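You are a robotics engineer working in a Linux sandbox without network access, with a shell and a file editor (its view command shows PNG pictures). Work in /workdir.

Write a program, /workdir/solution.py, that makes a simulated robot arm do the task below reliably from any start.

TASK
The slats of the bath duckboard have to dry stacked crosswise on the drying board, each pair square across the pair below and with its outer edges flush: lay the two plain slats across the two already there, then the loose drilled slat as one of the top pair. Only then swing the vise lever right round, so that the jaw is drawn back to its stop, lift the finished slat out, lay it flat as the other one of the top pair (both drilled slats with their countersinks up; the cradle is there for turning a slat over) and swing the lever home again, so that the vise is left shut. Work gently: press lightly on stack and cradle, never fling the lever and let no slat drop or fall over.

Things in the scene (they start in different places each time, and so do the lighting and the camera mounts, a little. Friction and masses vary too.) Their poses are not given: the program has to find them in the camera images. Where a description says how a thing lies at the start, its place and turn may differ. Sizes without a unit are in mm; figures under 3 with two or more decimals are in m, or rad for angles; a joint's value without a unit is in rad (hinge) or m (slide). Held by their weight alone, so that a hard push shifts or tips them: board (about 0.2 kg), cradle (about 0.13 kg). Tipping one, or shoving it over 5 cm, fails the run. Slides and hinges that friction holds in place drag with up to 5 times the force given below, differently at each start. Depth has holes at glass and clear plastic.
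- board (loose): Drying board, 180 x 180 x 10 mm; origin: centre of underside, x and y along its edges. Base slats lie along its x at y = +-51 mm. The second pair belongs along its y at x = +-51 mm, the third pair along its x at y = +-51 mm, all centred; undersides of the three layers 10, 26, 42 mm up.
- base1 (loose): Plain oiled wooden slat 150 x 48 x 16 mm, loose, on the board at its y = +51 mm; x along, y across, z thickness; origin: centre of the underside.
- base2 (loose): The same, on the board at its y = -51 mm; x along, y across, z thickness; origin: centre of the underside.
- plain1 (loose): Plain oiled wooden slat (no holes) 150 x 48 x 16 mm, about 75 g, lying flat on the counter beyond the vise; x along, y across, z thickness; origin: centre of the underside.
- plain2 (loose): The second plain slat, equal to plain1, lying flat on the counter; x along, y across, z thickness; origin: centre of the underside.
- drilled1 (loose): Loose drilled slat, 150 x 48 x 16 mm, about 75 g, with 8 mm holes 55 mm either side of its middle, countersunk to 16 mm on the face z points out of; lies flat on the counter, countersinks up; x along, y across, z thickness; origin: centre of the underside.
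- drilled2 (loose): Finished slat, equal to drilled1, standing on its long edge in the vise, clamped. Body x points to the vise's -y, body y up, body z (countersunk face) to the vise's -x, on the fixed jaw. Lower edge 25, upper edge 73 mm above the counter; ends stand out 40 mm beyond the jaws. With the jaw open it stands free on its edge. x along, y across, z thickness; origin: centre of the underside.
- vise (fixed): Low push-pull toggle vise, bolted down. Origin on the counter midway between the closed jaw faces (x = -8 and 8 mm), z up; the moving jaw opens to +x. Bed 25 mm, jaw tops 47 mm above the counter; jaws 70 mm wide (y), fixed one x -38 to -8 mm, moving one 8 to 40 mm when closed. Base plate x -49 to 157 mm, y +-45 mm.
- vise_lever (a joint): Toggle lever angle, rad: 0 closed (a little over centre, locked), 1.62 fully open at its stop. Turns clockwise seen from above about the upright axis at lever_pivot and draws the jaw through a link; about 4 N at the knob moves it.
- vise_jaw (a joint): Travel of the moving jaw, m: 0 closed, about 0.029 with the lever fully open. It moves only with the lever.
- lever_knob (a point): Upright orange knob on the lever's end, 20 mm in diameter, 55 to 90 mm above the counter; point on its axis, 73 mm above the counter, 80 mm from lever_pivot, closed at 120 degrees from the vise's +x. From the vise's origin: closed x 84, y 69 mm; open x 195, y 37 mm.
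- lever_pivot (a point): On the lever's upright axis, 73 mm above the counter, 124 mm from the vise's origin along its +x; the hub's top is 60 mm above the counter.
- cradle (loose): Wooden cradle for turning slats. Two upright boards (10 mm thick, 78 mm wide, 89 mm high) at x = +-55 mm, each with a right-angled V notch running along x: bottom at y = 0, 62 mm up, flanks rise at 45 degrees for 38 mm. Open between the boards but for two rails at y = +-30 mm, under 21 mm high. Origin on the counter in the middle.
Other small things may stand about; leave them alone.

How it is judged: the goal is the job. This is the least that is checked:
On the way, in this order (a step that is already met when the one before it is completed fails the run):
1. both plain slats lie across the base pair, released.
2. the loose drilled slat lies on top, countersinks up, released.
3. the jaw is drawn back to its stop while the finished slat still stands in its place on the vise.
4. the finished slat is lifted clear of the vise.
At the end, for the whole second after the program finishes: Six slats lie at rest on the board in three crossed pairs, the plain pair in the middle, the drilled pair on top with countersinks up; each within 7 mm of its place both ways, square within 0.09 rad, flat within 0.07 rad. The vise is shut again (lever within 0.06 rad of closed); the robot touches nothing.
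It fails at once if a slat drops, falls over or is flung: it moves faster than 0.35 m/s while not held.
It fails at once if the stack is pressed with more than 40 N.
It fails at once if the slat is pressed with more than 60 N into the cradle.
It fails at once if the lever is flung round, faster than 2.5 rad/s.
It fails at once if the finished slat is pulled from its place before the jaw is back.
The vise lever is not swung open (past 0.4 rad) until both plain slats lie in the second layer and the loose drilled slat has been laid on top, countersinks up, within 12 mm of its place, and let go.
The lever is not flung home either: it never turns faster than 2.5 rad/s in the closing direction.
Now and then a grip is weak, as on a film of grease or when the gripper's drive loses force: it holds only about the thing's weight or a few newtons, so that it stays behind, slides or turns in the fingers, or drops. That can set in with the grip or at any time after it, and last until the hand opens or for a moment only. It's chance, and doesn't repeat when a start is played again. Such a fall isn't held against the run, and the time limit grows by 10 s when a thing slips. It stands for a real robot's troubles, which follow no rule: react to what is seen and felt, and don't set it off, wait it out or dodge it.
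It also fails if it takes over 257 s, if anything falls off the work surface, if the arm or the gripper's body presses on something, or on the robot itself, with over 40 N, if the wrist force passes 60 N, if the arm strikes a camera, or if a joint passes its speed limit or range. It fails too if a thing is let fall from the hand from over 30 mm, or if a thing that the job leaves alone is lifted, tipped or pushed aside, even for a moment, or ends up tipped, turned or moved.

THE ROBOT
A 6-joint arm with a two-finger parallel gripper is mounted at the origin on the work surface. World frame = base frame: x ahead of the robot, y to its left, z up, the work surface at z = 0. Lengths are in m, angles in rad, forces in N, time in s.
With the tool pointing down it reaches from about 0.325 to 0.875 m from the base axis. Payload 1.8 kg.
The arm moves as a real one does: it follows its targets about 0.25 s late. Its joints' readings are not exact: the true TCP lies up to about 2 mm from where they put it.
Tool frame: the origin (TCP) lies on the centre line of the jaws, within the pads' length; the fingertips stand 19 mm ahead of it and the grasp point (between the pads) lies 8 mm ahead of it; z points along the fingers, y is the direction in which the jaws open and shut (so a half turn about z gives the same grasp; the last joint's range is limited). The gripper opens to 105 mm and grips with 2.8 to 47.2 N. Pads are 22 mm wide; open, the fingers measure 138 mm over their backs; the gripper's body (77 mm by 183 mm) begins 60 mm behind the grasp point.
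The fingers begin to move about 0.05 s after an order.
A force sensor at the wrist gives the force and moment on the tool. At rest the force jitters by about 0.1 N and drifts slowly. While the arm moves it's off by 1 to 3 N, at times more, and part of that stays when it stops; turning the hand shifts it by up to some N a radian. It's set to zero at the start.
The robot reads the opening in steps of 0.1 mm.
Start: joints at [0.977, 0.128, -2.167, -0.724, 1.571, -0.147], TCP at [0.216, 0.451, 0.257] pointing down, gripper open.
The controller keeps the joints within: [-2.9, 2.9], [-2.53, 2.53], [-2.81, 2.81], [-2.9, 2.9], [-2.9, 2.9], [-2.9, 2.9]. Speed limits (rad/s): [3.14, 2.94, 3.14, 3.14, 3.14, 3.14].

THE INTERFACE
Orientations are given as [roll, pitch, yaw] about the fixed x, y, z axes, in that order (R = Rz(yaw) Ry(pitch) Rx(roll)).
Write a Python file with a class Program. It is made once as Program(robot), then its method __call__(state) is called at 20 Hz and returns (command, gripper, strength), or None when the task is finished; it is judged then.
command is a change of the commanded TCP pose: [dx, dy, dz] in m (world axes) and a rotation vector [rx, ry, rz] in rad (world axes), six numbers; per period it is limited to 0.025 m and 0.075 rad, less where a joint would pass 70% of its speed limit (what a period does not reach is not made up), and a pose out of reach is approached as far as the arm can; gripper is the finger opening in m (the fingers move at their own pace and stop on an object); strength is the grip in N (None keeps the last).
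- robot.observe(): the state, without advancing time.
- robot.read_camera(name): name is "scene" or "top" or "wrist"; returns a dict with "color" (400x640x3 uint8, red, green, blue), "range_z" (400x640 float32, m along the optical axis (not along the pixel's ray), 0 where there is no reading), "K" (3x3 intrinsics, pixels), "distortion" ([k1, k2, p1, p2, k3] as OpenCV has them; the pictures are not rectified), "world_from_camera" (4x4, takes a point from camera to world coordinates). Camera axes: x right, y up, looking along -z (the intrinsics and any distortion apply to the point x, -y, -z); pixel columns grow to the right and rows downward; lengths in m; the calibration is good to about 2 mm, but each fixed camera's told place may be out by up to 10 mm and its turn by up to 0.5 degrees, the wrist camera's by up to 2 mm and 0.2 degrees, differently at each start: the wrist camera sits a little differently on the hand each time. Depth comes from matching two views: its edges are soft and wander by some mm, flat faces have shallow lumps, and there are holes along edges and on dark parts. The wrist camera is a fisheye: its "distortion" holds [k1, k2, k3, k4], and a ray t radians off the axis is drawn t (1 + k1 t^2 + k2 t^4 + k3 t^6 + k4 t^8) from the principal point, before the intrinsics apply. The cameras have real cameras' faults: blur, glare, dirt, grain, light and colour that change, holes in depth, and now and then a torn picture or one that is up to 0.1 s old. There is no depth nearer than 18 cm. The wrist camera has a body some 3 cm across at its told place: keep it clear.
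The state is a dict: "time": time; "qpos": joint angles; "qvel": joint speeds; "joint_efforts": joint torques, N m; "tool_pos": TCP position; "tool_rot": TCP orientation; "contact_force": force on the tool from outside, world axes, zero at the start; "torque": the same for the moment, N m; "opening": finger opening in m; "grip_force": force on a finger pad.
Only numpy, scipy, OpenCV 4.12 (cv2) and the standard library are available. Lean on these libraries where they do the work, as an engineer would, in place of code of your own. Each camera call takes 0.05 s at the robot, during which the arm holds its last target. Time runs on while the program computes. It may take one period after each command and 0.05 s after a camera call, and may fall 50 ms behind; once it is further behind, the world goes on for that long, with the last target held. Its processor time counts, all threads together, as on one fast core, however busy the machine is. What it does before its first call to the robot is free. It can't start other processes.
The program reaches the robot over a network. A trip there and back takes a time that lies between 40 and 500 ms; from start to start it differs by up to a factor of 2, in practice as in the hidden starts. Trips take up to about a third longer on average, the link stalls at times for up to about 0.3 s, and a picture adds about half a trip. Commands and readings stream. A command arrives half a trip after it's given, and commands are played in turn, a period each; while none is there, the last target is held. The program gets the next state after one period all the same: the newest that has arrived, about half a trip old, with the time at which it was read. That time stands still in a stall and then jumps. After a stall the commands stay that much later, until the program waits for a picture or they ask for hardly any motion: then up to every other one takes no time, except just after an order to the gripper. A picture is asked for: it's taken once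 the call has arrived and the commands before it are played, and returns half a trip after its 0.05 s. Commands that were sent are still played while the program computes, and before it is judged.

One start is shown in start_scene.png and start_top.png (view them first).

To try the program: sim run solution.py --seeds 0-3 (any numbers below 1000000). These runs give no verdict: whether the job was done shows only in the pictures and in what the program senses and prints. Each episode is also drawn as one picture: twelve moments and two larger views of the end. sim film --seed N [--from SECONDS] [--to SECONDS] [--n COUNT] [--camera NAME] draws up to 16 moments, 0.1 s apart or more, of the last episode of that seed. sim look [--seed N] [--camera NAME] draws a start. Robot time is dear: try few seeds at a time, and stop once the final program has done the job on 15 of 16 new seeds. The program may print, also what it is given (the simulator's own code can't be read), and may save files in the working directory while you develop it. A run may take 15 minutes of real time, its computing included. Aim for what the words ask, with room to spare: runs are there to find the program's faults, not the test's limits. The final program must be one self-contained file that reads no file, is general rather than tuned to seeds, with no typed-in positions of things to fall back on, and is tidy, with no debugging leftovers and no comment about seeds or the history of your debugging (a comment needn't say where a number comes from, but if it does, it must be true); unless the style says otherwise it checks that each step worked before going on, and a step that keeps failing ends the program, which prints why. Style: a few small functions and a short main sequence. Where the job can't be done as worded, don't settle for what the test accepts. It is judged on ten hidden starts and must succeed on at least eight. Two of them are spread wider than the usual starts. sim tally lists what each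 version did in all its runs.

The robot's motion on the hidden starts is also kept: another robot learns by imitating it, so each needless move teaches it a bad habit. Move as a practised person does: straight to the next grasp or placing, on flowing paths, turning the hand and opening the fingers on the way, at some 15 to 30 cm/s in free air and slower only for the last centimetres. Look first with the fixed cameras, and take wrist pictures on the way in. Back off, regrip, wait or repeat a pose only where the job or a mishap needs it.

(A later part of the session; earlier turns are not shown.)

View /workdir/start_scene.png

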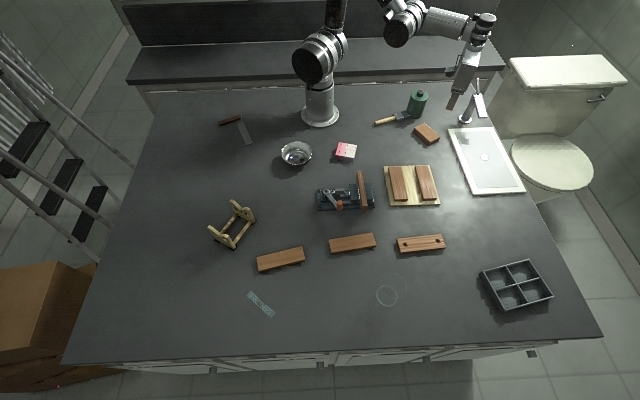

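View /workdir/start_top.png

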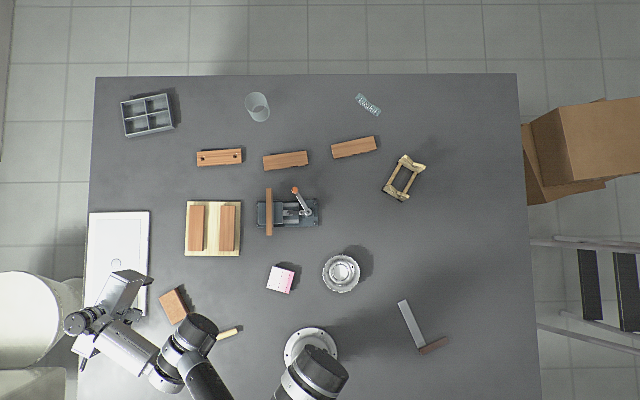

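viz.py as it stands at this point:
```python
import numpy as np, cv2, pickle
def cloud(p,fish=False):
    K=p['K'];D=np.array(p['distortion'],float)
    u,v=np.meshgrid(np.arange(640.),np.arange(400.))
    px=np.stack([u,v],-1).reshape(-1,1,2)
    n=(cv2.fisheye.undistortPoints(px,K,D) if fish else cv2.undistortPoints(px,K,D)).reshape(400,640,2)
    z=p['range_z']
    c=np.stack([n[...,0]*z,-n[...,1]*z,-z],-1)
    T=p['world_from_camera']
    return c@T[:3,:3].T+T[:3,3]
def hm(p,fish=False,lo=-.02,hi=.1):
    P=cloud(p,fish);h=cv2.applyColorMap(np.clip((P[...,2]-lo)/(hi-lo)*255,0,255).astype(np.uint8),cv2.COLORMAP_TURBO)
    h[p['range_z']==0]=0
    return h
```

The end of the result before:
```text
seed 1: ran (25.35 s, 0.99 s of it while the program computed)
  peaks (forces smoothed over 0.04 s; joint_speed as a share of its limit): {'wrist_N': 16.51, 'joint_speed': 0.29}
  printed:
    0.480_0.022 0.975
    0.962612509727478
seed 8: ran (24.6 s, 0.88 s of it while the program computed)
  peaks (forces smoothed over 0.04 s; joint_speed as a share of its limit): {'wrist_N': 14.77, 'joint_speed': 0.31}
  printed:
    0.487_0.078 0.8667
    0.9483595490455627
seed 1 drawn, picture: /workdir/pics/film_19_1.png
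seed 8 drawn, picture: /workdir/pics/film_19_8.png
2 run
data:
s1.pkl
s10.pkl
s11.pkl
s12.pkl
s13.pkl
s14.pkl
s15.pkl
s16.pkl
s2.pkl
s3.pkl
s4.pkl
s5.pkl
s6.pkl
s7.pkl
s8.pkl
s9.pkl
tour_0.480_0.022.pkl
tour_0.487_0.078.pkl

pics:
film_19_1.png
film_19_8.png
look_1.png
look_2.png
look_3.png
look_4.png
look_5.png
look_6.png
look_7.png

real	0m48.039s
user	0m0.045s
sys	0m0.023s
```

View /workdir/pics/film_19_1.png

```bash
cd /workdir; cat > t3.py <<'E'
from viz import *
np.set_printoptions(precision=4,suppress=True,linewidth=200)
log,pics=pickle.load(open('data/tour_0.480_0.022.pkl','rb'))
P={p[0]+p[1]:p[2] for p in pics if isinstance(p,tuple)}
r=[]
for ts in (('board','vise','cradle'),('slat','place','after')):
    r.append(np.hstack([P[t+'wrist']['color'][...,::-1] for t in ts]));r.append(np.hstack([hm(P[t+'wrist'],True) for t in ts]))
r.append(np.hstack([P[t+'wrist']['color'][...,::-1] for t in ('low','held','lifted')]))
cv2.imwrite('m.png',np.vstack(r))
for st,c in log[150:400]:
    print(f"{st['time']:.2f}",(c[:3]*1e3).round(1),((st['tool_pos']-c[:3])*1e3).round(1),st['contact_force'].round(1),f"{st['opening']*1e3:.1f} {c[6]*1e3:.0f} {st['grip_force']:.1f}")
E
python3 t3.py
```

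View /workdir/m.png

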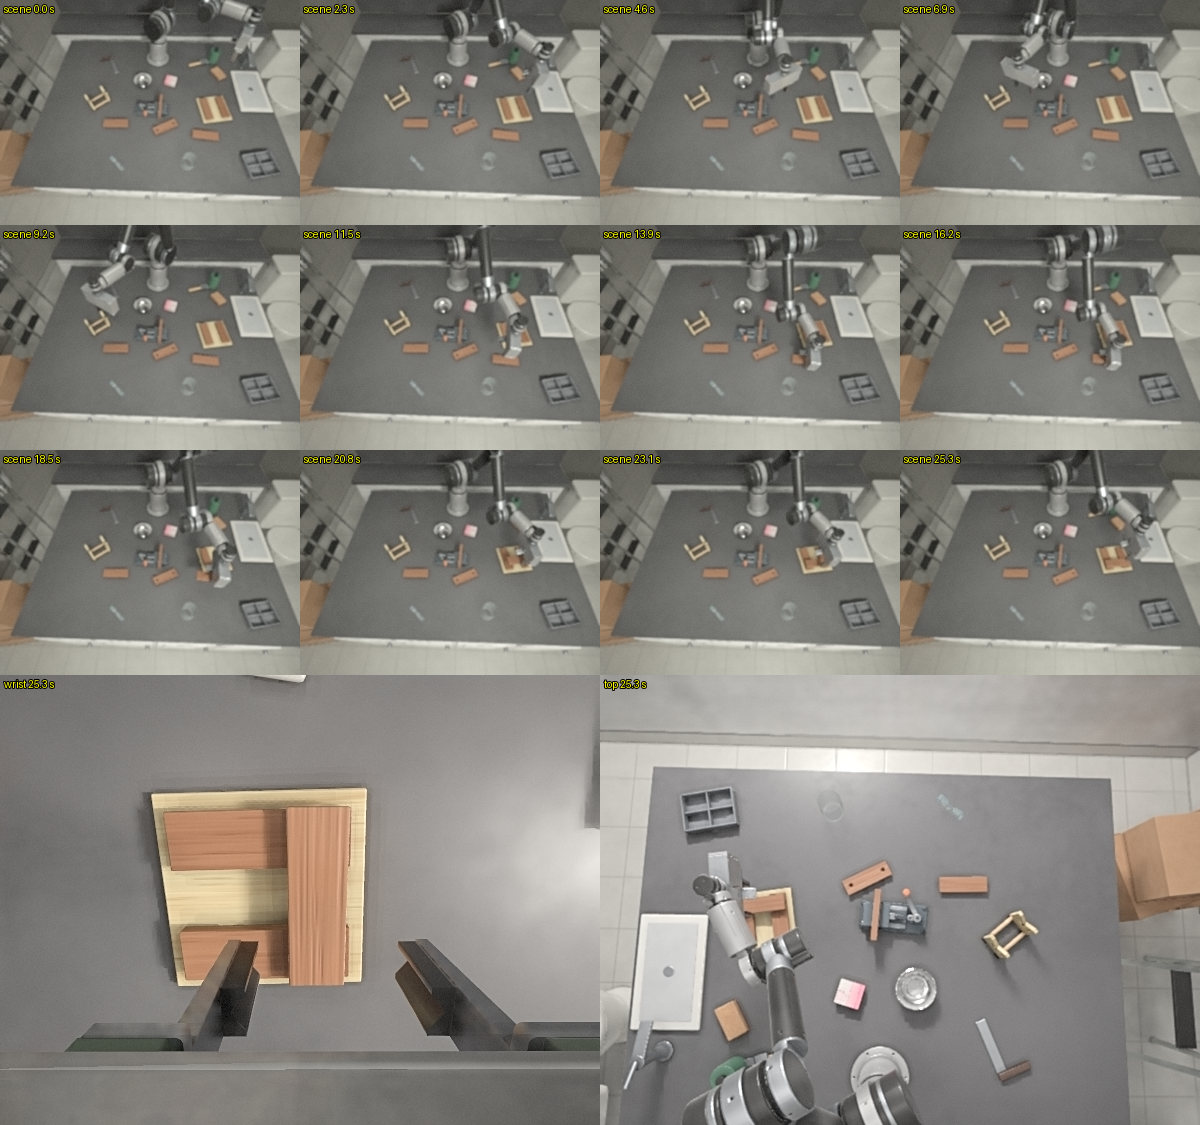

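```text
9.36 [ 492.2 -165.9  180.5] [-25.6 -85.4   5.8] [-4.8 -0.4  0.2] 95.9 94 0.0
9.41 [ 495.8 -154.1  179.5] [-25.6 -85.5   5.8] [-4.8  1.1 -1.2] 95.3 93 0.0
9.46 [ 499.5 -142.3  178.4] [-25.5 -85.5   5.8] [-4.9  1.4 -0.8] 94.7 92 0.0
9.51 [ 503.2 -130.5  177.4] [-25.5 -85.6   5.9] [-4.6  0.1 -0.6] 94.1 92 0.0
9.56 [ 506.9 -118.7  176.3] [-25.4 -85.6   6.1] [-3.6  1.2  0.4] 93.4 91 0.0
9.61 [ 510.6 -106.9  175.3] [-25.3 -85.7   6.5] [-4.7  0.5 -0. ] 92.8 91 0.0
9.66 [514.3 -95.2 174.2] [-25.1 -85.8   7.3] [-3.8 -0.9 -0.3] 92.2 90 0.0
9.71 [517.9 -83.4 173.2] [-24.9 -86.    8.4] [-3.4  0.1  1. ] 91.6 89 0.0
9.76 [521.6 -71.6 172.1] [-24.6 -86.1   9.7] [-3.2 -0.4  1. ] 91.0 89 0.0
9.81 [525.3 -59.8 171.1] [-24.3 -86.2  10.8] [-2.3 -1.2  1.9] 90.4 88 0.0
9.86 [529. -48. 170.] [-24.3 -86.2  11.1] [-2.6 -0.9  0.9] 89.8 88 0.0
9.91 [532.7 -36.2 168.9] [-24.7 -86.   10.8] [-3.2 -0.4 -0.1] 89.2 87 0.0
9.96 [536.4 -24.4 167.9] [-25.7 -85.7   9.9] [-3.8 -0.2 -0.3] 88.6 86 0.0
10.01 [540.1 -12.6 166.8] [-27.  -85.2   8.6] [-2.5 -0.3  0.4] 87.8 86 0.0
10.05 [543.7  -0.8 165.8] [-28.9 -86.8   7.6] [-1.4  0.1  0.8] 87.4 85 0.0
10.11 [547.4  10.9 164.7] [-29.  -84.8   6.8] [-2.3 -0.5  0.6] 86.6 84 0.0
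10.16 [551.1  22.7 163.7] [-28.9 -85.    6.9] [-3.2 -0.6  1.1] 86.0 84 0.0
10.21 [554.8  34.5 162.6] [-28.8 -85.1   7. ] [-2.1 -1.2  1.7] 85.4 83 0.0
10.26 [558.5  46.3 161.6] [-28.6 -85.3   7.1] [-1.3 -1.4  1.7] 84.8 83 0.0
10.31 [562.2  58.1 160.5] [-28.3 -85.4   7.3] [-0.3 -2.1  0.3] 84.2 82 0.0
10.35 [565.8  69.9 159.5] [-28.7 -87.5   7.7] [-1.2 -1.3  0.5] 83.6 81 0.0
10.41 [569.5  81.7 158.4] [-27.6 -85.8   8. ] [-1.7 -1.3 -0.4] 83.0 81 0.0
10.46 [573.2  93.5 157.4] [-27.  -85.9   8.6] [-1.4 -1.   0.7] 82.3 80 0.0
10.51 [576.9 105.3 156.3] [-26.4 -86.1   9.2] [-0.5 -2.3 -0.6] 81.7 80 0.0
10.56 [580.6 117.1 155.3] [-26.1 -86.1   9.4] [-1.7 -2.  -1.3] 81.1 79 0.0
10.61 [584.3 128.8 154.2] [-26.1 -86.3   9.4] [-0.3 -0.9 -0.6] 80.5 78 0.0
10.65 [587.9 140.6 153.2] [-26.7 -88.2   9.5] [-0.8 -1.  -0.8] 80.0 78 0.0
10.71 [591.6 152.4 152.1] [-26.  -86.3   9.4] [-1.3 -1.3  1.5] 79.3 77 0.0
10.76 [595.3 164.2 151.1] [-25.9 -86.4   9.3] [-1.7  0.5 -1. ] 78.7 76 0.0
10.81 [599. 176. 150.] [-25.9 -86.4   9.3] [-2.   0.6 -0.4] 78.1 76 0.0
10.86 [602.7 187.8 148.9] [-25.8 -86.5   9.4] [-1.7  0.3  0.8] 77.4 75 0.0
10.90 [606.4 199.6 147.9] [-26.3 -88.5   9.5] [-0.6  0.3  1.1] 76.9 75 0.0
10.96 [610.1 211.4 146.8] [-25.6 -86.6   9.4] [-0.6  0.   2.4] 76.2 74 0.0
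11.01 [613.7 223.2 145.8] [-25.5 -86.7   9.4] [-1.1 -0.7  0. ] 75.6 73 0.0
11.06 [617.4 234.9 144.7] [-25.5 -86.7   9.4] [-2.3 -0.3  1.1] 75.0 73 0.0
11.11 [621.1 246.7 143.7] [-25.4 -86.7   9.4] [-0.8 -0.5  1. ] 74.4 72 0.0
11.16 [624.7 258.2 142.7] [-25.2 -86.4   9.4] [ 0.1 -0.5 -0.9] 73.8 72 0.0
11.21 [627.9 268.6 141.7] [-24.7 -85.1   9.2] [0.1 0.2 0.9] 73.2 71 0.0
11.26 [630.6 277.1 141. ] [-23.6 -81.8   9. ] [0.9 0.7 0.7] 72.6 71 0.0
11.31 [632.4 283.  140.5] [-21.6 -75.9   8.4] [-0.3  2.   0.8] 71.9 70 0.0
11.36 [633.5 286.3 140.2] [-18.9 -67.5   7.7] [1.  1.1 0.1] 71.4 70 0.0
11.41 [633.9 287.7 140. ] [-15.7 -57.3   6.7] [ 1.4  0.9 -1.8] 70.9 70 0.0
11.46 [634. 288. 140.] [-12.3 -46.5   5.6] [ 1.3  0.4 -0.5] 70.4 70 0.0
11.51 [634. 288. 140.] [ -9.2 -36.1   4.4] [ 1.3  0.1 -1. ] 70.2 70 0.0
11.70 [634. 288. 140.] [ -2.3 -10.8   1. ] [ 0.5  1.2 -0.9] 70.0 70 0.0
11.75 [634. 288. 140.] [-1.4 -7.5  0.9] [1.1 0.9 0.1] 70.0 70 0.0
11.80 [634. 288. 140.] [-0.7 -5.3  1.1] [1.2 1.2 0.1] 70.0 70 0.0
11.85 [634. 288. 140.] [-0.3 -3.6  1.4] [0.6 0.9 0.6] 70.0 70 0.0
11.90 [634. 288. 140.] [ 0.  -2.5  1.6] [0.9 1.2 0.6] 70.0 70 0.0
11.95 [634. 288. 140.] [ 0.3 -1.7  1.7] [1.1 0.8 0.3] 70.0 70 0.0
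12.00 [634. 288. 140.] [ 0.4 -1.2  1.7] [ 1.3  0.6 -0.1] 70.0 70 0.0
12.05 [634.  288.  139.8] [ 0.4 -0.7  1.9] [1.1 0.8 0. ] 70.0 70 0.0
12.36 [634.1 288.  138.7] [0.3 0.3 2.3] [1.  1.  0.1] 70.0 70 0.0
12.42 [634.3 287.9 136.1] [0.  0.4 4.8] [0.9 0.8 0.2] 70.0 70 0.0
12.47 [634.6 287.8 131.6] [-0.2  0.5  9.3] [0.9 0.9 0.2] 70.0 70 0.0
12.52 [635.  287.7 125.2] [-0.7  0.7 15.8] [0.8 1.  0.4] 70.0 70 0.0
12.57 [635.5 287.5 117.3] [-1.2  0.9 23.5] [1.  0.9 0.4] 70.0 70 0.0
12.62 [636.1 287.3 108.5] [-1.9  1.  31.8] [1.1 1.  0.7] 70.0 70 0.0
12.66 [636.7 287.1  99.5] [-2.7  1.2 39.7] [0.9 0.9 1.1] 70.0 70 0.0
12.72 [637.3 286.9  90.5] [-3.7  1.3 45.9] [0.2 0.4 0.8] 70.0 70 0.0
12.77 [637.9 286.7  81.5] [-3.4  1.7 52.2] [0.3 0.4 1.4] 70.0 70 0.0
12.82 [638.5 286.5  72.6] [-3.   2.3 56.9] [1.3 1.1 1. ] 70.0 70 0.0
12.86 [639.  286.3  64.2] [-2.8  2.7 60.5] [0.9 1.  0.4] 70.0 70 0.0
12.92 [639.4 286.2  56.7] [-2.4  3.1 59.6] [1.9 1.2 1.6] 70.0 70 0.0
12.96 [639.7 286.1  50.3] [-2.4  3.3 59.2] [1.4 1.7 1.4] 70.0 70 0.0
13.02 [639.9 286.   45. ] [-2.4  3.4 54. ] [0.4 0.4 0.5] 70.0 70 0.0
13.07 [640.  286.   40.5] [-2.6  3.4 49.3] [0.9 1.1 0.3] 70.0 70 0.0
13.12 [640.  286.   36.5] [-2.9  3.3 44. ] [0.8 2.2 0.8] 70.0 70 0.0
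13.17 [640.  286.   32.7] [-3.3  3.2 38.7] [1.  1.9 1.1] 70.0 70 0.0
13.22 [640.  286.   29.3] [-4.   2.9 33.5] [2.  0.4 0.7] 70.0 70 0.0
13.27 [640.  286.   26.6] [-4.2  2.9 28.8] [ 1.6  1.7 -0.3] 70.0 70 0.0
13.32 [640.  286.   24.7] [-3.7  3.  24.8] [ 1.6  1.7 -0.4] 70.0 70 0.0
13.37 [640.  286.   23.6] [-3.1  3.3 21.2] [0.9 1.3 0.2] 70.0 70 0.0
13.41 [640.  286.   23.1] [-2.7  3.4 18.2] [ 0.8  0.5 -0.5] 70.0 70 0.0
13.47 [640. 286.  23.] [-2.1  3.6 14.2] [0.6 0.3 0.3] 70.0 70 0.0
13.52 [640. 286.  23.] [-1.8  3.7 11. ] [ 0.9  0.8 -0.1] 70.0 70 0.0
13.57 [640. 286.  23.] [-1.6  3.7  8.2] [0.9 0.7 0.4] 70.0 70 0.0
13.61 [640. 286.  23.] [-1.5  3.4  6.2] [ 0.9  0.4 -0.2] 70.0 70 0.0
13.67 [640. 286.  23.] [-1.1  2.7  4.1] [ 1.3  1.  -0.2] 70.0 70 0.0
13.72 [640. 286.  23.] [-0.7  2.   2.9] [ 0.6  0.8 -0.3] 70.0 30 0.0
14.05 [640. 286.  23.] [0.5 0.6 1.6] [0.9 0.9 0.1] 70.0 30 0.0
14.10 [640. 286.  23.] [0.5 0.5 1.5] [0.7 1.1 0.1] 70.0 30 0.0
14.15 [640. 286.  23.] [0.4 0.5 1.4] [0.9 1.  0. ] 66.8 30 0.0
14.20 [640. 286.  23.] [0.4 0.5 1.2] [0.9 1.  0.1] 59.6 30 0.0
14.25 [640. 286.  23.] [0.4 0.4 1.1] [0.8 1.  0.2] 50.9 30 0.0
14.29 [640. 286.  23.] [0.4 0.5 1.1] [0.6 1.  0.9] 47.9 30 15.0
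14.35 [640. 286.  23.] [0.4 0.5 1.1] [0.5 0.8 0.8] 47.9 30 15.0
14.40 [640. 286.  23.] [0.4 0.5 1.1] [0.5 0.9 0.8] 47.9 30 15.0
14.44 [640. 286.  23.] [0.4 0.5 1.1] [0.4 0.8 0.8] 47.9 30 15.0
14.50 [640. 286.  23.] [0.4 0.5 1.1] [0.4 0.9 1.1] 47.9 30 15.0
14.55 [640. 286.  23.] [0.4 0.5 1.1] [0.3 0.8 1.4] 47.9 30 15.0
14.59 [640. 286.  23.] [0.4 0.5 1.1] [0.3 0.8 1.6] 47.9 30 15.0
14.65 [640. 286.  23.] [0.4 0.5 1.1] [0.3 0.7 1.8] 47.9 30 15.0
14.70 [640.  286.   23.1] [0.4 0.5 1. ] [0.4 0.8 1.9] 47.9 30 15.0
14.89 [640.  286.   23.6] [0.4 0.5 0.6] [0.2 0.7 2.5] 47.9 30 15.0
14.94 [640.  286.   24.7] [ 0.4  0.5 -0.6] [0.  0.7 2.7] 47.9 30 15.0
14.99 [640.  286.   26.6] [ 0.4  0.5 -2.5] [0.  0.8 2.9] 47.9 30 15.0
15.04 [640. 286.  29.] [ 0.4  0.5 -4.9] [0.2 0.7 2.9] 47.9 30 15.0
15.09 [640.  286.   31.4] [ 0.4  0.4 -7.3] [0.2 0.7 2.9] 47.9 30 15.0
15.14 [640.  286.   33.3] [ 0.4  0.5 -9.2] [0.2 0.7 2.8] 47.9 30 15.0
15.19 [640.  286.   34.4] [  0.4   0.5 -10.3] [0.1 0.7 2.8] 47.9 30 15.0
15.24 [640.  286.   34.9] [  0.4   0.5 -10.8] [0.2 0.8 2.8] 47.9 30 15.0
15.29 [640. 286.  35.] [  0.4   0.5 -10.9] [1.3 1.2 0.6] 47.9 30 15.0
15.34 [640. 286.  35.] [  0.4   0.5 -10.3] [ 1.   0.7 -0.9] 47.9 30 15.0
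15.39 [640.  286.   34.8] [ 0.4  0.5 -8.7] [ 1.   0.7 -0.9] 47.9 30 15.0
15.44 [640.  286.   34.4] [ 0.8  0.6 -5.8] [ 0.7  0.5 -0.4] 47.9 30 15.0
15.49 [640.  286.   33.8] [ 1.4  0.8 -2.3] [ 0.8  0.6 -0.4] 47.9 30 15.0
15.54 [640.  286.   32.8] [2.  1.  1.3] [ 0.6  0.9 -0.4] 47.9 30 15.0
15.59 [640.  286.   31.6] [2.4 1.1 4.2] [ 0.6  0.9 -0.6] 47.9 30 15.0
15.64 [640.  286.   30.4] [2.6 1.2 6.4] [ 0.6  0.7 -0.7] 47.9 30 15.0
15.68 [640.  286.   29.2] [2.6 1.2 7.9] [ 0.7  0.9 -0.7] 47.9 30 15.0
15.74 [640.  286.   28.2] [2.5 1.2 8.8] [ 0.6  0.9 -1. ] 47.9 30 15.0
15.79 [640.  286.   27.6] [2.5 1.2 9.4] [ 0.8  0.9 -0.8] 47.9 30 15.0
15.84 [640.  286.   27.2] [2.5 1.2 9.8] [ 0.7  0.8 -0.7] 47.9 30 15.0
15.89 [640. 286.  27.] [2.2 1.1 9.7] [ 0.8  0.9 -0.9] 47.9 30 15.0
15.94 [640. 286.  27.] [1.8 0.9 9.4] [ 0.9  0.7 -0.5] 47.9 30 15.0
15.99 [640.  286.   26.6] [1.5 0.9 9.1] [ 0.8  0.6 -0.4] 47.9 30 15.0
16.04 [640.  286.   26.2] [1.1 0.7 8. ] [ 0.8  0.7 -0.8] 47.9 30 15.0
16.09 [640.  286.   25.8] [0.7 0.6 6.7] [ 0.4  0.4 -0.9] 47.9 30 15.0
16.14 [640.  286.   25.4] [0.5 0.5 5.6] [ 0.5  0.7 -0.8] 47.9 30 15.0
16.19 [640. 286.  25.] [0.2 0.4 4.6] [ 0.6  0.8 -0.8] 47.9 30 15.0
16.24 [640.  286.   24.6] [0.1 0.4 4.1] [ 0.8  1.3 -0.6] 47.9 30 15.0
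16.29 [640.  286.   24.2] [0.  0.3 3.8] [ 0.9  1.1 -0.5] 47.9 30 15.0
16.34 [640.  286.   23.8] [-0.   0.3  3.7] [ 0.8  0.9 -0.5] 47.9 30 15.0
16.38 [640.  286.   23.4] [-0.   0.4  3.7] [ 0.9  0.8 -0.5] 47.9 30 15.0
16.43 [640. 286.  23.] [-0.1  0.3  3.6] [ 0.9  0.8 -0.4] 47.9 30 15.0
16.49 [640.  286.   22.6] [-0.1  0.3  3.5] [ 0.7  0.8 -0.5] 47.9 30 15.0
16.53 [640.  286.   22.2] [-0.2  0.3  3.5] [ 0.7  0.9 -0.6] 47.9 30 15.0
16.59 [640.  286.   21.8] [-0.2  0.3  3.4] [ 0.7  0.9 -0.5] 47.9 30 15.0
16.64 [640.  286.   21.4] [-0.3  0.2  3.3] [ 1.   0.8 -0.4] 47.9 30 15.0
16.69 [640. 286.  21.] [-0.4  0.2  3.2] [ 0.9  0.7 -0.2] 47.9 30 15.0
16.74 [640. 286.  21.] [-0.2  0.3  3.1] [0.1 0.8 3.3] 47.9 30 15.0
16.79 [640. 286.  21.] [0.  0.3 3.1] [-0.7  0.2  6.6] 47.9 30 15.0
16.84 [640. 286.  21.] [0.2 0.4 3.1] [-1.1 -0.   8.8] 47.9 30 15.0
16.89 [640. 286.  21.] [0.3 0.5 3.1] [-1.4 -0.1 10.9] 47.9 30 15.0
16.94 [640. 286.  21.] [0.5 0.5 3.1] [-2.  -0.2 12.9] 47.9 30 15.0
16.99 [640. 286.  21.] [0.6 0.5 3.1] [-2.4 -0.4 13.9] 47.9 30 15.0
17.04 [640. 286.  21.] [0.7 0.6 3.1] [-2.5 -0.5 14.4] 47.9 30 15.0
17.09 [640. 286.  21.] [0.7 0.6 3.1] [-2.5 -0.5 14.8] 47.9 30 15.0
17.14 [640. 286.  21.] [0.7 0.6 3. ] [-2.5 -0.5 15. ] 47.9 30 15.0
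17.19 [640. 286.  21.] [0.8 0.6 3.1] [-2.9 -0.5 15.4] 47.9 30 15.0
17.24 [640.  286.   21.3] [0.8 0.6 2.8] [-2.4 -0.3 15.1] 47.9 30 15.0
17.28 [640.  286.   22.4] [0.8 0.6 1.6] [-2.8 -0.5 15.6] 47.9 30 15.0
17.34 [640.  286.   25.2] [ 0.7  0.6 -1.2] [-3.1 -0.7 15.6] 47.9 30 15.0
17.39 [640.  286.   30.2] [ 0.8  0.6 -6.1] [-3.  -0.7 15.7] 47.9 30 15.0
17.44 [640.  286.   37.3] [  0.8   0.6 -13.3] [-3.1 -0.6 15.8] 47.9 30 15.0
17.49 [640. 286.  46.] [  0.8   0.6 -22. ] [-3.  -0.6 15.7] 47.9 30 15.0
17.53 [640.  286.   55.7] [  0.8   0.6 -31.6] [-3.  -0.7 15.7] 47.9 30 15.0
17.59 [640.  286.   65.6] [  0.8   0.6 -41.6] [-3.  -0.6 15.7] 47.9 30 15.0
17.64 [640.  286.   75.5] [  0.6   0.5 -51.4] [1.1 1.1 0.8] 47.9 30 15.0
17.68 [640.  286.   85.5] [ -0.1   0.3 -60.8] [ 0.2  0.9 -1.3] 47.9 30 15.0
17.74 [640.  286.   95.4] [ -0.9   0.1 -67. ] [ 0.6  2.1 -1.9] 47.9 30 15.0
17.79 [640.  286.  105.3] [ -1.2  -0.1 -70.4] [ 0.8  0.7 -2.2] 47.9 30 15.0
17.84 [640. 286. 115.] [ -0.6   0.2 -70.6] [ 1.   1.4 -1. ] 47.9 30 15.0
17.89 [640.  286.  123.7] [  0.4   0.5 -68.9] [1.9 1.8 0.1] 47.9 30 15.0
17.93 [640.  286.  130.8] [  1.1   0.7 -67.2] [ 1.5  2.  -0.7] 47.9 30 15.0
17.99 [640.  286.  135.8] [  1.5   0.8 -60.3] [ 1.   0.9 -0.5] 47.9 30 15.0
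18.03 [640.  286.  138.6] [  1.6   0.8 -55. ] [ 1.1  1.7 -0.6] 47.9 30 15.0
18.08 [640.  286.  139.7] [  1.3   0.8 -46.8] [ 1.6  1.1 -0.7] 47.9 30 15.0
18.14 [640. 286. 140.] [  0.8   0.6 -36.7] [ 1.2  1.2 -0.5] 47.9 30 15.0
18.19 [639.7 286.2 140. ] [  0.4   0.2 -28.6] [1.6 1.2 0.4] 47.9 30 15.0
18.38 [638.5 287.  140. ] [-0.2 -1.2 -8.5] [ 0.9  0.8 -0.2] 47.9 30 15.0
18.43 [635.5 288.8 140. ] [ 3.2 -2.9 -5.7] [ 1.   0.8 -0.1] 47.9 30 15.0
18.48 [630.2 292.1 140. ] [ 8.8 -6.1 -4.2] [ 0.8  0.8 -0. ] 47.9 30 15.0
18.53 [622.6 296.9 140. ] [ 16.5 -10.8  -3. ] [ 0.7  0.9 -0.2] 47.9 30 15.0
18.58 [613.3 302.7 140. ] [ 25.9 -16.7  -2.5] [ 0.8  0.9 -0.7] 47.9 30 15.0
18.63 [603.  309.2 140. ] [ 36.2 -23.1  -1.9] [ 0.9  0.8 -1.1] 47.9 30 15.0
18.68 [592.4 315.8 140. ] [ 47.  -29.7  -0.8] [ 1.   0.4 -1.1] 47.9 30 15.0
18.73 [581.8 322.4 140. ] [ 57.2 -36.3   1.1] [ 2.2 -0.5  0.7] 47.9 30 15.0
18.78 [571.3 329.  140. ] [ 63.9 -41.8   0.8] [ 0.9  0.7 -0. ] 47.9 30 15.0
18.83 [560.7 335.7 140. ] [ 68.4 -45.2   0.6] [ 1.3  0.5 -0.1] 47.9 30 15.0
18.88 [550.1 342.3 140. ] [ 71.3 -46.9   0.5] [1.1 0.3 0.4] 47.9 30 15.0
18.93 [539.5 348.9 140. ] [ 73.4 -47.7   0.7] [ 1.6  0.2 -0.2] 47.9 30 15.0
18.98 [529.2 355.4 140. ] [ 74.6 -48.    1. ] [ 0.2  1.7 -0.6] 47.9 30 15.0
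19.03 [519.9 361.2 140. ] [ 74.5 -47.5   1.3] [ 0.6  1.3 -0.1] 47.9 30 15.0
19.08 [512.3 365.9 140. ] [ 72.2 -45.7   1.5] [ 1.6  0.3 -1.1] 47.9 30 15.0
19.13 [507.  369.3 140. ] [ 67.4 -42.5   1.7] [ 0.7 -0.4 -1.3] 47.9 30 15.0
19.18 [504.  371.1 140. ] [ 60.2 -37.7   1.8] [-0.2  0.4 -1. ] 47.9 30 15.0
19.23 [502.8 371.9 140. ] [ 52.9 -33.    1.8] [ 1.5  0.8 -0.1] 47.9 30 15.0
19.28 [502.5 372.1 140. ] [ 41.6 -25.8   1.9] [ 1.9  1.4 -1.3] 47.9 30 15.0
19.33 [502.5 372.1 140. ] [ 32.5 -20.    2. ] [ 0.6  1.  -0.4] 47.9 30 15.0
19.52 [502.5 372.1 140. ] [ 9.5 -5.2  1.9] [ 0.6  2.2 -0.6] 47.9 30 15.0
19.57 [502.5 372.1 140. ] [ 6.1 -3.   1.5] [ 1.   1.8 -0.7] 47.9 30 15.0
19.62 [502.5 372.1 140. ] [ 4.4 -2.1  1.3] [ 0.5  1.7 -0.4] 47.9 30 15.0
19.68 [502.5 372.1 140. ] [ 2.9 -1.2  0.9] [ 0.5  1.3 -0.4] 47.9 30 15.0
19.73 [502.5 372.1 140. ] [ 2.1 -0.8  0.7] [ 0.9  1.5 -0.6] 47.9 30 15.0
19.77 [502.5 372.1 140. ] [ 1.6 -0.5  0.6] [ 1.4  1.1 -0.8] 47.9 30 15.0
19.82 [502.5 372.1 140. ] [ 1.2 -0.4  0.5] [ 1.3  1.3 -0.6] 47.9 30 15.0
19.88 [502.5 372.1 139.8] [ 1.  -0.2  0.8] [ 1.3  1.4 -0.7] 47.9 30 15.0
20.07 [502.5 372.1 138.7] [0.5 0.2 2.1] [ 1.1  1.4 -0.6] 47.9 30 15.0
20.12 [502.5 372.1 136.2] [0.4 0.3 4.6] [ 1.1  1.5 -0.6] 47.9 30 15.0
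20.18 [502.5 372.1 131.7] [0.4 0.3 9.1] [ 1.1  1.5 -0.6] 47.9 30 15.0
20.22 [502.5 372.1 125.4] [ 0.4  0.4 15.5] [ 1.2  1.6 -0.6] 47.9 30 15.0
20.27 [502.5 372.1 117.5] [ 0.4  0.4 23.4] [ 1.2  1.6 -0.7] 47.9 30 15.0
20.32 [502.5 372.1 108.9] [ 0.5  0.5 32.2] [ 1.2  1.4 -0.8] 47.9 30 15.0
20.38 [502.5 372.1 100. ] [ 0.9  0.7 41.6] [ 1.3  1.3 -0.7] 47.9 30 15.0
20.43 [502.5 372.1  91.1] [ 1.6  1.1 50.9] [ 1.7  1.9 -0.3] 47.9 30 15.0
20.48 [502.5 372.1  82.4] [ 2.2  1.5 58. ] [1.5 1.2 0.2] 47.9 30 15.0
20.52 [502.5 372.1  74.4] [ 2.4  1.7 61.3] [1.3 2.  0.7] 47.9 30 15.0
20.57 [502.5 372.1  67.7] [ 2.2  1.5 60.9] [0.9 0.9 0. ] 47.9 30 15.0
20.62 [502.5 372.1  62.5] [ 1.8  1.3 57.5] [ 0.5  0.  -0.5] 47.9 30 15.0
20.67 [502.5 372.1  59. ] [ 1.5  1.2 53.7] [ 0.4  1.5 -0.1] 47.9 30 15.0
20.72 [502.5 372.1  56.7] [ 1.3  1.1 47.2] [ 1.5  1.1 -0.2] 47.9 30 15.0
20.77 [502.5 372.1  55.3] [ 1.2  1.  38.8] [ 1.3  1.8 -0.6] 47.9 30 15.0
20.82 [502.5 372.1  54.3] [ 1.   0.9 31.7] [ 0.8  1.2 -0.3] 47.9 30 15.0
20.88 [502.5 372.1  53.6] [ 0.8  0.7 25.1] [ 0.1  0.3 -1. ] 47.9 30 15.0
20.93 [502.5 372.1  53.2] [ 0.5  0.6 19.2] [ 1.2  0.8 -1. ] 47.9 30 15.0
20.98 [502.5 372.1  53. ] [ 0.3  0.4 14.1] [ 1.1  1.5 -0.8] 47.9 30 15.0
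21.02 [502.5 372.1  53. ] [-0.   0.3 10.1] [ 1.3  1.8 -0.9] 47.9 30 15.0
21.07 [502.5 372.1  52.6] [-0.1  0.2  7.6] [ 0.7  1.2 -0.6] 47.9 30 15.0
21.12 [502.5 372.1  52.2] [-0.2  0.2  6. ] [ 1.2  1.8 -0.6] 47.9 30 15.0
21.18 [502.5 372.1  51.8] [-0.2  0.2  5.1] [ 1.2  1.6 -1.1] 47.9 30 15.0
21.23 [502.5 372.1  51.4] [-0.2  0.2  4.7] [ 1.1  1.4 -1. ] 47.9 30 15.0
21.27 [502.5 372.1  51. ] [-0.1  0.2  4.5] [ 1.3  1.8 -0.7] 47.9 30 15.0
21.32 [502.5 372.1  50.6] [-0.1  0.3  4.4] [ 1.2  1.6 -0.5] 47.9 30 15.0
21.37 [502.5 372.1  50.2] [-0.1  0.2  4.4] [ 1.3  1.5 -0.4] 47.9 30 15.0
21.43 [502.5 372.1  49.8] [-0.2  0.1  4.2] [ 1.3  1.5 -0.3] 47.9 30 15.0
21.48 [502.5 372.1  49.4] [-0.3  0.1  4. ] [ 1.3  1.7 -0.4] 47.9 30 15.0
21.52 [502.5 372.1  49. ] [-0.4  0.1  3.7] [ 1.   1.7 -0.5] 47.9 30 15.0
21.57 [502.5 372.1  48.6] [-0.5  0.   3.5] [ 1.   1.5 -0.4] 47.9 30 15.0
21.62 [502.5 372.1  48.2] [-0.6 -0.   3.3] [ 1.1  1.3 -0.6] 47.9 30 15.0
21.68 [502.5 372.1  47.8] [-0.7 -0.1  3.1] [ 1.2  1.6 -0.4] 47.9 30 15.0
21.73 [502.5 372.1  47.4] [-0.7 -0.1  3.1] [1.1 1.2 0. ] 47.9 30 15.0
21.77 [502.5 372.1  47.4] [-0.6 -0.1  2.8] [0.6 1.3 3.5] 47.9 30 15.0
21.82 [502.5 372.1  47.4] [-0.4  0.1  2.8] [-0.2  0.8  6. ] 47.9 30 15.0
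21.88 [502.5 372.1  47.4] [-0.2  0.2  2.8] [-0.8  0.1  9.2] 47.9 30 15.0
21.93 [502.5 372.1  47.4] [-0.   0.3  2.8] [-1.5 -0.2 11.4] 47.9 30 15.0
21.98 [502.5 372.1  47.4] [0.1 0.4 2.8] [-2.  -0.5 13.4] 47.9 30 15.0
22.02 [502.5 372.1  47.4] [0.2 0.4 2.7] [-2.2 -0.5 14.5] 47.9 30 15.0
22.07 [502.5 372.1  47.4] [0.3 0.5 2.7] [-2.2 -0.7 15.6] 47.9 70 15.0
22.12 [502.5 372.1  47.4] [0.3 0.5 2.7] [-2.4 -0.7 15.9] 47.9 70 15.0
22.18 [502.5 372.1  47.4] [0.4 0.5 2.8] [-2.4 -0.7 16.1] 47.9 70 15.0
22.23 [502.5 372.1  47.4] [-0.   0.3  2. ] [ 0.5  0.9 -1.2] 51.0 70 0.0
22.27 [502.5 372.1  47.4] [-0.3  0.2  1.3] [ 1.2  1.2 -0.7] 58.3 70 0.0
22.32 [502.5 372.1  47.4] [-0.4  0.1  0.8] [1.3 1.5 0. ] 65.6 70 0.0
22.38 [502.5 372.1  47.4] [-0.4  0.1  0.5] [1.3 1.5 0.5] 68.4 70 0.0
22.43 [502.5 372.1  47.4] [-0.5  0.   0.3] [1.3 1.6 0.2] 69.5 70 0.0
22.48 [502.5 372.1  47.7] [-0.1  0.2  0.3] [1.4 1.5 0.4] 69.8 70 0.0
22.52 [502.5 372.1  49. ] [ 0.3  0.4 -0.7] [1.2 1.4 0.4] 70.0 70 0.0
22.57 [502.5 372.1  52.2] [ 0.5  0.6 -3.7] [1.3 1.8 0.3] 70.0 70 0.0
22.62 [502.5 372.1  57.9] [ 0.6  0.6 -9.3] [1.  1.5 0.3] 70.0 70 0.0
22.68 [502.5 372.1  65.9] [  0.6   0.7 -17.3] [1.2 1.6 0.3] 70.0 70 0.0
22.72 [502.5 372.1  75.8] [  0.6   0.6 -27.3] [1.2 1.5 0.6] 70.0 70 0.0
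22.77 [502.5 372.1  86.8] [  0.    0.3 -39. ] [1.6 1.6 0.6] 70.0 70 0.0
22.82 [502.5 372.1  98.1] [ -0.7  -0.1 -51. ] [ 1.4  1.5 -0.2] 70.0 70 0.0
22.88 [502.5 372.1 109.3] [ -1.4  -0.5 -61.6] [ 1.2  1.6 -0.8] 70.0 70 0.0
22.92 [502.5 372.1 120.6] [ -1.5  -0.6 -70.2] [ 1.7  1.5 -1.1] 70.0 70 0.0
22.98 [502.5 372.1 131.6] [ -1.   -0.3 -73.6] [ 1.8  1.6 -0. ] 70.0 70 0.0
23.02 [502.5 372.1 141.5] [ -0.3   0.2 -74.5] [ 1.6  1.5 -0.8] 70.0 70 0.0
23.07 [502.5 372.1 149.5] [  0.2   0.4 -72.5] [ 1.2  2.2 -0.7] 70.0 70 0.0
```

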